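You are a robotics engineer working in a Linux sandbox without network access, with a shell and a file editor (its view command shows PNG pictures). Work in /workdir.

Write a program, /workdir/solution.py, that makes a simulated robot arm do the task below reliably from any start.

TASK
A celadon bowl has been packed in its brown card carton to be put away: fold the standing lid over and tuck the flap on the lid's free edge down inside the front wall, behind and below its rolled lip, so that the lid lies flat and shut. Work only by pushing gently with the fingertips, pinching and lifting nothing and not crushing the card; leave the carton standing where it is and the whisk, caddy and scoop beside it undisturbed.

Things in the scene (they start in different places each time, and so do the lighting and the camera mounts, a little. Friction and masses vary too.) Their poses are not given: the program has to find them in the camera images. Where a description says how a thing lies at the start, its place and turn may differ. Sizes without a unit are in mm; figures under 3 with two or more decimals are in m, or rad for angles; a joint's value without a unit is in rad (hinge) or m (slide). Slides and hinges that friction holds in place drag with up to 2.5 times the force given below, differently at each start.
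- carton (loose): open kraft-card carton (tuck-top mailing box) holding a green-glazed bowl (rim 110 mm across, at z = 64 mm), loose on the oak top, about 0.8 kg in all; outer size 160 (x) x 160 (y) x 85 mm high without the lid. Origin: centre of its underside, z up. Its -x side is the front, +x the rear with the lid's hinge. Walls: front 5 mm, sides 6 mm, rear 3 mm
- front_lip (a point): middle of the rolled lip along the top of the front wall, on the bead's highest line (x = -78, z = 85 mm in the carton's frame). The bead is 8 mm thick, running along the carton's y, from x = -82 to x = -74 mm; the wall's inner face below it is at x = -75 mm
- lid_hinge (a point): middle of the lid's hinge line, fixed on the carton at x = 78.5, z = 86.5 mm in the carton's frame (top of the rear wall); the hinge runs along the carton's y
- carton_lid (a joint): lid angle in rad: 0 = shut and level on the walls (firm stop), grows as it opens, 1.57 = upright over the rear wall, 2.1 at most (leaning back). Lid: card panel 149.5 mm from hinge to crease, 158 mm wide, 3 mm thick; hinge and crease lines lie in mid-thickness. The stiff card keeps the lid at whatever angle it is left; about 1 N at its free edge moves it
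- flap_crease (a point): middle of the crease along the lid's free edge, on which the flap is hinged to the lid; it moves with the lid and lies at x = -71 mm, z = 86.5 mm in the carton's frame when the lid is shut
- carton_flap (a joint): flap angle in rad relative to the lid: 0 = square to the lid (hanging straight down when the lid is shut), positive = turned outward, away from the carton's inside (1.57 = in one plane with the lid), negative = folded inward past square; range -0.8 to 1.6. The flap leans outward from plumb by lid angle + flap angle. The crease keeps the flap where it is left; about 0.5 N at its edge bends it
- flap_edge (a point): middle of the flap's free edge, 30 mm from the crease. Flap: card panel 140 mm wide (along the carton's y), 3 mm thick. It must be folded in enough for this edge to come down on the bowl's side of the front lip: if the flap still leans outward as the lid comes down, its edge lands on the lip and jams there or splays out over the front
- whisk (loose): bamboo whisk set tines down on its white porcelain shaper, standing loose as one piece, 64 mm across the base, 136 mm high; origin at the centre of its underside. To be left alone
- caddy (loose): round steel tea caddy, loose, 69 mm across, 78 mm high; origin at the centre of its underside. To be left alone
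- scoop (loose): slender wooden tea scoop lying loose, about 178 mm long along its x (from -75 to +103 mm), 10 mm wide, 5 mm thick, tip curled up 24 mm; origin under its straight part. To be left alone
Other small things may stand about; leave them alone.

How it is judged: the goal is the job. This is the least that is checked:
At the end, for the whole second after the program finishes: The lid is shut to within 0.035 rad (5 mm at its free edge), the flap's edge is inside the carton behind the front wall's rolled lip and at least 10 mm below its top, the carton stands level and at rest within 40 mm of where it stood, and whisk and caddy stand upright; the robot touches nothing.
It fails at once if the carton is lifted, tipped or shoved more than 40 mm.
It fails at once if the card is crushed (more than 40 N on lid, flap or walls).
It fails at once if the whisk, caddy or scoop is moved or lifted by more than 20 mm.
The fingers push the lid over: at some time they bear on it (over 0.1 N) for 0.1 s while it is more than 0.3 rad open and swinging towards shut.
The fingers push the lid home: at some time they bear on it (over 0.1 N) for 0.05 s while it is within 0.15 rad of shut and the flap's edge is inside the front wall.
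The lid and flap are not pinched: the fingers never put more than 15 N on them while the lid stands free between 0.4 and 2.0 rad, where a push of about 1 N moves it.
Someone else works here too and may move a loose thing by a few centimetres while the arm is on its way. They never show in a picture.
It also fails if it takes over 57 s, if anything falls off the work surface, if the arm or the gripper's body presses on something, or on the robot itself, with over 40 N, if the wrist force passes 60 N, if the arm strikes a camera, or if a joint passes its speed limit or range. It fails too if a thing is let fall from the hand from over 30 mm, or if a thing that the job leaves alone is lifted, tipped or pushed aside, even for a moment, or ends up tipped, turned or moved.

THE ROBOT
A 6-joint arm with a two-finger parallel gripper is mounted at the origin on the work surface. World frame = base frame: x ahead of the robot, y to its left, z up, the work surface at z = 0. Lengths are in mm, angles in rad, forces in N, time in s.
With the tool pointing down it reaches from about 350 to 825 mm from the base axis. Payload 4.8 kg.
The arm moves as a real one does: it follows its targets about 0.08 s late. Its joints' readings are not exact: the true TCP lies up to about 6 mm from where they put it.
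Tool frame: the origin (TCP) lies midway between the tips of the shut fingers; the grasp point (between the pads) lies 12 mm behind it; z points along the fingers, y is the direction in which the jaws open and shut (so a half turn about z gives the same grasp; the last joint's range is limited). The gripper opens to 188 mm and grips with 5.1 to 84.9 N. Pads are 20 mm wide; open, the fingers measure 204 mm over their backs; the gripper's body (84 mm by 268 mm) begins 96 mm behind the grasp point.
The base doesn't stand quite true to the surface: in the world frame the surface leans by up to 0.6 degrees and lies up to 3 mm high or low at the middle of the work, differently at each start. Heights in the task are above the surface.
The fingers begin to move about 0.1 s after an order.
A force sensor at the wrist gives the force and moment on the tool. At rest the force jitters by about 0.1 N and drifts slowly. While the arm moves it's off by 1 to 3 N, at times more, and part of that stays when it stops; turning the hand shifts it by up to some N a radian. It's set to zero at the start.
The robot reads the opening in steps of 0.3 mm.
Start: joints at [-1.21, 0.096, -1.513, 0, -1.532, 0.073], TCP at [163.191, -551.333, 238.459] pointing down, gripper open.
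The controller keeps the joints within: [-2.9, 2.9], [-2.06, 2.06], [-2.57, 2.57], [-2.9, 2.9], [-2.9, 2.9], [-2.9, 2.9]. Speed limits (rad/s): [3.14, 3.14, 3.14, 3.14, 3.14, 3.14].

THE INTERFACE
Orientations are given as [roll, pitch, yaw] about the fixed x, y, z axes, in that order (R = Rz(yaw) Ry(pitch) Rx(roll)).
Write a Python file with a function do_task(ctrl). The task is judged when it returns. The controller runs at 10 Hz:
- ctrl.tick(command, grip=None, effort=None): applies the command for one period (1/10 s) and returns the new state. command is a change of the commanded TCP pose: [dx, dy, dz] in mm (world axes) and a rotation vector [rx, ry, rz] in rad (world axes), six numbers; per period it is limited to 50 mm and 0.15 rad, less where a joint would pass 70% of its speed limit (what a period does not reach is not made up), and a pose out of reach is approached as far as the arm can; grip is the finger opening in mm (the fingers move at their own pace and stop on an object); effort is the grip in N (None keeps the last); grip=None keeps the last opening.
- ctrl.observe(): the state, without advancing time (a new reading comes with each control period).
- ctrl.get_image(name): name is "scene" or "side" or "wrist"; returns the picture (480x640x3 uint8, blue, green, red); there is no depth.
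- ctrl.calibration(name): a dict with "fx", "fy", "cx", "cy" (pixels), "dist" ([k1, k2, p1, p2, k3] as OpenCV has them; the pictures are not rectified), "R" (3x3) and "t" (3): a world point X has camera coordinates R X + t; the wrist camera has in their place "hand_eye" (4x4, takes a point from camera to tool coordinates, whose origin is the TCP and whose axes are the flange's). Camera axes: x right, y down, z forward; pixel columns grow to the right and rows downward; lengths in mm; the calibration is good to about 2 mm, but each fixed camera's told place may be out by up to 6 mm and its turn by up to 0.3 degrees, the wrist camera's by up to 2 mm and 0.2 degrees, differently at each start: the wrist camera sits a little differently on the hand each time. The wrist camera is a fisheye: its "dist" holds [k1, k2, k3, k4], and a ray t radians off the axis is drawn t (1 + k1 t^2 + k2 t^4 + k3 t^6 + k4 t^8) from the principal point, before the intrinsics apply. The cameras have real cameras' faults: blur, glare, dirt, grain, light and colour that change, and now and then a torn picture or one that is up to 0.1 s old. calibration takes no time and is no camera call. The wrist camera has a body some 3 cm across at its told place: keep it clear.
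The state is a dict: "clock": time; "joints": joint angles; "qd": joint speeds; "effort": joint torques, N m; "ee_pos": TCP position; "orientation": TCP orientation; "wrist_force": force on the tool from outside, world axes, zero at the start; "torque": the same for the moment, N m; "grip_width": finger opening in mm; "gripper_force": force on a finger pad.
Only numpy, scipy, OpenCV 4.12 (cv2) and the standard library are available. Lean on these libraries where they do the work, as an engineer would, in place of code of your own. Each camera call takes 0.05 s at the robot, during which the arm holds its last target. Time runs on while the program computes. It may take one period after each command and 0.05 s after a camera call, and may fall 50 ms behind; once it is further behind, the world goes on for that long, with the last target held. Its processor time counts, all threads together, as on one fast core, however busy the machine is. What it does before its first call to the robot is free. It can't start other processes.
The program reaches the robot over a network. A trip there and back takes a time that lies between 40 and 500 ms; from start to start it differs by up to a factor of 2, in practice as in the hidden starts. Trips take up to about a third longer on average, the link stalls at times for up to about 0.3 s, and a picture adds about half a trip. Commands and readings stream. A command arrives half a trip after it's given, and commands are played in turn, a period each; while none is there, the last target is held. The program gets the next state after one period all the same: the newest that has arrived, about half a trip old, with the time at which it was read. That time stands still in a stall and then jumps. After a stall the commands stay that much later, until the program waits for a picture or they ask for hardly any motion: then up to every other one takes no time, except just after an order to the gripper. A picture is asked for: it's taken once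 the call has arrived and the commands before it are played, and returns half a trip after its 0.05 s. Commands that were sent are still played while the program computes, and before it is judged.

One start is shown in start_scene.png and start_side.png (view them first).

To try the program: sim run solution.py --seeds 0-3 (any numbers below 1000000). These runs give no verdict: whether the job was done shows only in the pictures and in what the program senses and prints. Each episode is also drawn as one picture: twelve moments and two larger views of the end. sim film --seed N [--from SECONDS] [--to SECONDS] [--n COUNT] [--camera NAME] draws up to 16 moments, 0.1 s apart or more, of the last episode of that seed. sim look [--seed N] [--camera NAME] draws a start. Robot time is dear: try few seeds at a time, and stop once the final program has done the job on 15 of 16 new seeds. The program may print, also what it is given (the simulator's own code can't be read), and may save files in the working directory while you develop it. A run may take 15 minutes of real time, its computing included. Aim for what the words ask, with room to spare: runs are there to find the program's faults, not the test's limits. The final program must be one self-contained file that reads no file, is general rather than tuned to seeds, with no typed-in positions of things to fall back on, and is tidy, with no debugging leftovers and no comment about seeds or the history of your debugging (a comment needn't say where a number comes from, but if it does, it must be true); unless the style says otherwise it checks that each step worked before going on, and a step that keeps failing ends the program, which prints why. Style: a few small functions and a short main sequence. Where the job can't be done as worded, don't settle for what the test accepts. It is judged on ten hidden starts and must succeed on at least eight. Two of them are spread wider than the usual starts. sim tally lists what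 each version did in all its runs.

View /workdir/start_scene.png

View /workdir/start_side.png

```bash
cd /workdir; ls -la; sim --help; sim run --help; sim film --help; sim look --help; nproc; python3 -V
```

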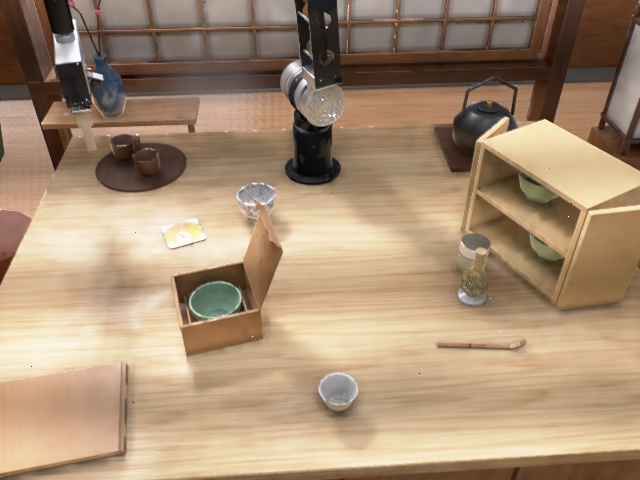

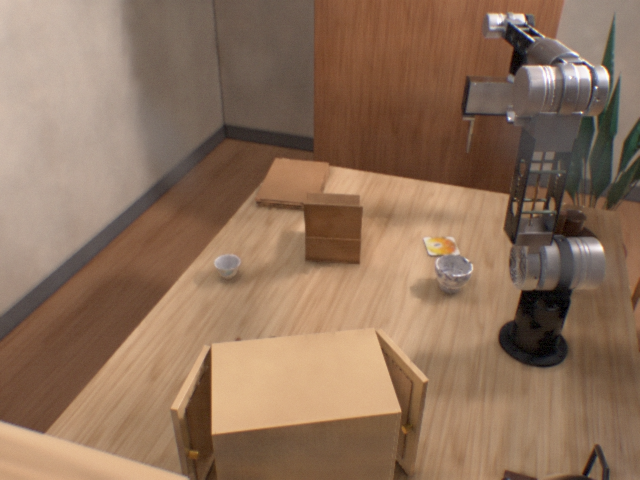

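```text
total 736
drwxr-xr-x  3 agent agent   4096 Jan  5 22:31 .
drwxr-xr-x 23 root  root    4096 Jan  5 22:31 ..
drwxr-xr-x  2 agent agent   4096 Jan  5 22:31 pics
-rw-r--r--  1 agent agent 314135 Jan  1  1970 start_scene.png
-rw-r--r--  1 agent agent 425878 Jan  1  1970 start_side.png
usage: sim [-h] {run,look,film,tally} ...

positional arguments:
  {run,look,film,tally}

options:
  -h, --help            show this help message and exit
usage: sim run [-h] [--seeds SEEDS] [--film] program

positional arguments:
  program

options:
  -h, --help     show this help message and exit
  --seeds SEEDS
  --film
usage: sim film [-h] [--seed SEED] [--from START] [--to STOP] [--n N]
                [--camera CAMERA]

options:
  -h, --help       show this help message and exit
  --seed SEED
  --from START
  --to STOP
  --n N
  --camera CAMERA
usage: sim look [-h] [--seed SEED] [--camera CAMERA]

options:
  -h, --help       show this help message and exit
  --seed SEED
  --camera CAMERA
4
Python 3.13.15
```

```bash
cd /workdir; for s in 0 1 2 3 4 5 6 7 8 9 10 11; do sim look --seed $s; done; sim look --seed 0 --camera wrist; ls pics; sim tally
```

```text
picture: /workdir/pics/look_1.png
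picture: /workdir/pics/look_2.png
picture: /workdir/pics/look_3.png
picture: /workdir/pics/look_4.png
picture: /workdir/pics/look_5.png
picture: /workdir/pics/look_6.png
picture: /workdir/pics/look_7.png
picture: /workdir/pics/look_8.png
picture: /workdir/pics/look_9.png
picture: /workdir/pics/look_10.png
picture: /workdir/pics/look_11.png
picture: /workdir/pics/look_12.png
picture: /workdir/pics/look_13.png
look_1.png
look_10.png
look_11.png
look_12.png
look_13.png
look_2.png
look_3.png
look_4.png
look_5.png
look_6.png
look_7.png
look_8.png
look_9.png
no runs yet
```

```bash
cd /workdir; python3 -c "
import cv2,numpy as np
im=[cv2.imread(f'pics/look_{i}.png') for i in range(1,14)]
print([i.shape for i in im])
cv2.imwrite('m1.png',np.vstack([np.hstack(im[i:i+3]) for i in (0,3)]))
cv2.imwrite('m2.png',np.vstack([np.hstack(im[i:i+3]) for i in (6,9)]))
"
```

View /workdir/m1.png

View /workdir/m2.png

View /workdir/pics/look_13.png

```text
[(480, 640, 3), (480, 640, 3), (480, 640, 3), (480, 640, 3), (480, 640, 3), (480, 640, 3), (480, 640, 3), (480, 640, 3), (480, 640, 3), (480, 640, 3), (480, 640, 3), (480, 640, 3), (480, 640, 3)]
```

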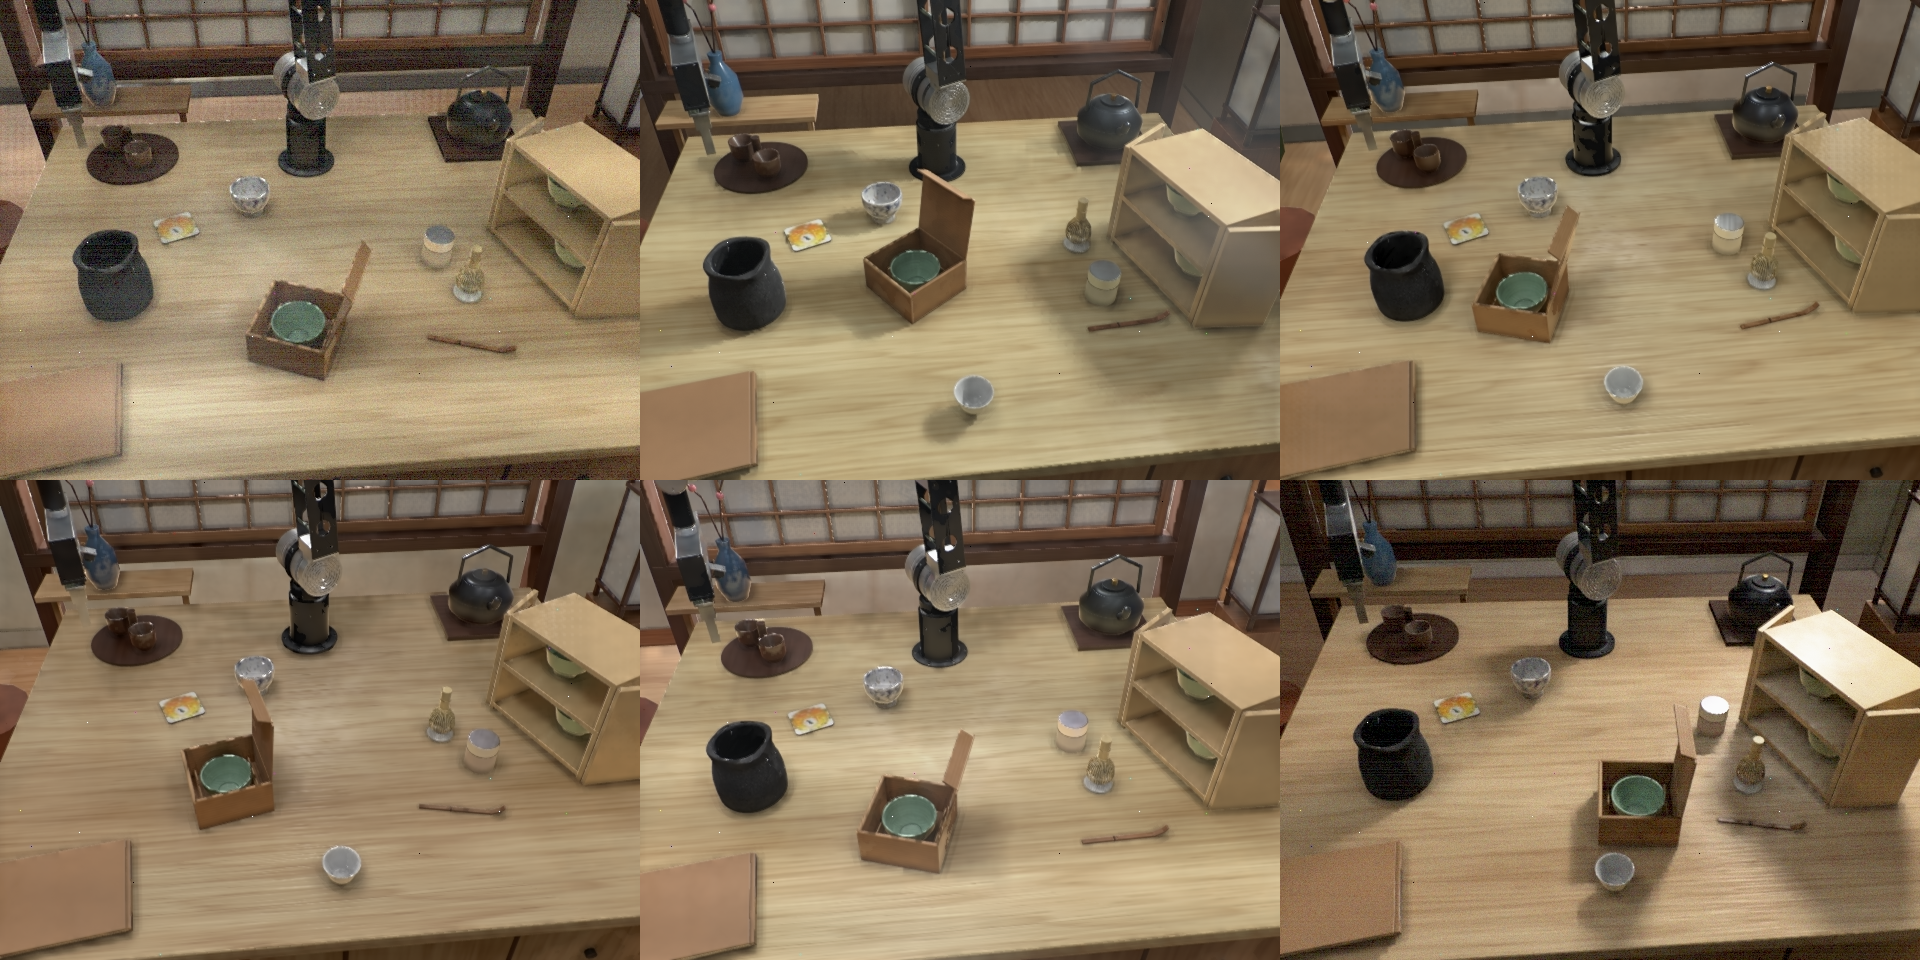

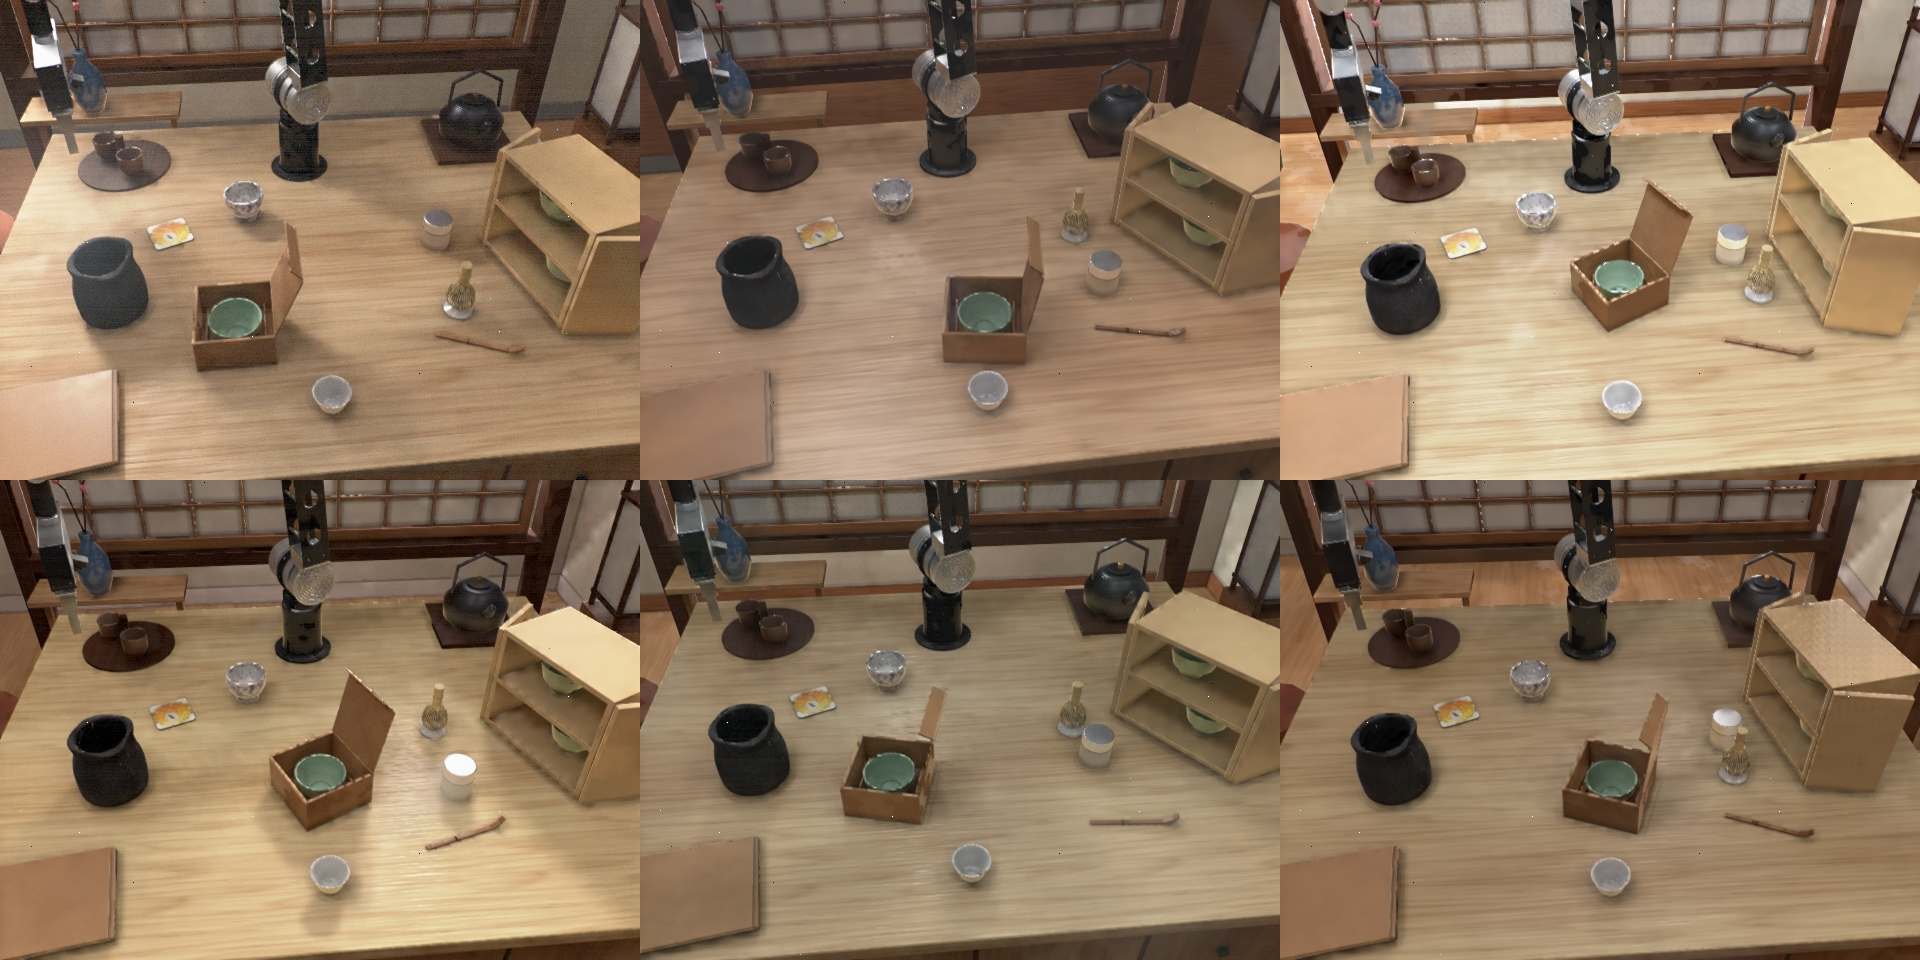

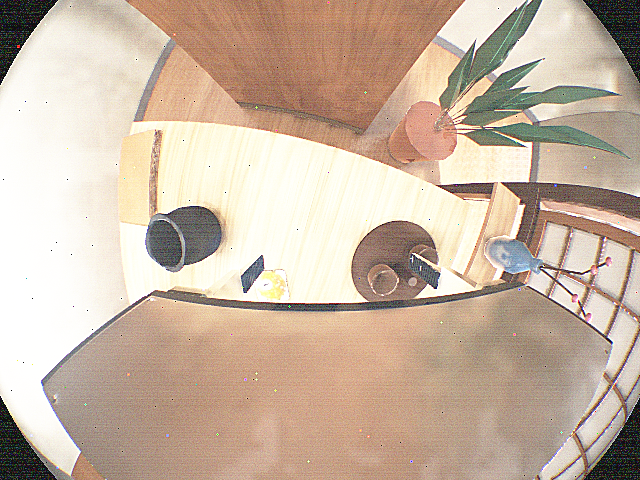

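```bash
cd /workdir; mkdir -p data; cat > probe0.py <<'E'
import numpy as np, cv2, pickle
def do_task(ctrl):
    np.set_printoptions(precision=4,suppress=True)
    cal={n:ctrl.calibration(n) for n in ("scene","side","wrist")}
    for n in cal: print(n,cal[n])
    print(ctrl.observe())
    out={'cal':cal,'shots':[]}
    for n in cal:
        im=ctrl.get_image(n); s=ctrl.observe(); print(n,s['clock']); out['shots'].append((n,im,s))
    for g in (80,0):
        for i in range(14):
            s=ctrl.tick([0,0,0,0,0,0],grip=g,effort=10); print(s['clock'],s['grip_width'])
        for n in cal:
            im=ctrl.get_image(n); s=ctrl.observe(); out['shots'].append((n,im,s))
    pickle.dump(out,open('data/p0.pkl','wb'))
E
sim run probe0.py --seeds 1
```

```text
seed 1: ran (5.69 s)
  peaks (forces smoothed over 0.04 s; joint_speed as a share of its limit): {'wrist_N': 0.03, 'joint_speed': 0.0}
  printed:
    scene {'fx': 616.6666666666666, 'fy': 616.6666666666666, 'cx': 319.5, 'cy': 239.5, 'dist': array([0., 0., 0., 0., 0.]), 'R': array([[ 0.1112,  0.9938,  0.0065],
           [ 0.632 , -0.0656, -0.7722],
           [-0.767 ,  0.09  , -0.6353]]), 't': array([ -66.0417, -211.0348, 1774.0434])}
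    side {'fx': 605.4, 'fy': 605.4, 'cx': 328.0, 'cy': 245.0, 'dist': array([0.0334, 0.    , 0.    , 0.    , 0.    ]), 'R': array([[-0.9605, -0.2782, -0.0098],
           [-0.1518,  0.553 , -0.8193],
           [ 0.2333, -0.7854, -0.5733]]), 't': array([ 505.6033,  214.0847, 1516.4348])}
    wrist {'fx': 172.96666666666664, 'fy': 172.96666666666664, 'cx': 319.5, 'cy': 239.5, 'dist': array([ 0.1158, -0.0274,  0.    ,  0.    ]), 'hand_eye': array([[  -0.0006,   -0.9713,   -0.238 ,   76.8379],
           [   1.    ,   -0.0006,    0.0001,  -21.8554],
           [  -0.0002,   -0.238 ,    0.9713, -201.6132],
           [   0.    ,    0.    ,    0.    ,    1.    ]])}
    {'clock': 0.0, 'joints': array([-1.2129,  0.0965, -1.5198,  0.0046, -1.5288,  0.0731]), 'qd': array([-0.0007, -0.0005, -0.0017, -0.0006,  0.0015,  0.0015]), 'effort': array([  0.2094, -34.3153,  19.5578,  -1.2048,   0.0317,   0.025 ]), 'ee_pos': array([ 162.7386, -549.9079,  234.5625]), 'orientation': array([-3.1373,  0.0038, -1.2862]), 'wrist_force': array([0., 0., 0.]), 'torque': array([0.0063, 0.0042, 0.0024]), 'gripper_force': 0.0, 'grip_width': 188.025}
    scene 0.1333
    side 0.3083
    wrist 0.4917
    0.5917 188.025
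    0.6917 187.37099999999998
    0.7917 169.38599999999997
    0.8917 146.16899999999998
    0.9917 121.97099999999999
    1.0917 97.773
    1.1917 82.404
    1.2917 80.442
    1.3917 80.115
    1.4917 80.115
    1.5917 80.115
    1.6917 80.115
    1.7917 80.115
    1.8917 80.115
    2.5167 80.115
    2.6167 79.134
    2.7167 61.476
    2.8167 37.932
    2.9167 13.734
    3.0167 1.635
    3.1167 0.32699999999999996
    3.2167 0.32699999999999996
    3.3167 0.32699999999999996
    3.4167 0.32699999999999996
    3.5167 0.32699999999999996
    3.6167 0.32699999999999996
    3.7167 0.32699999999999996
    3.8167 0.32699999999999996
seed 1 drawn, picture: /workdir/pics/film_1_1.png
1 run
```

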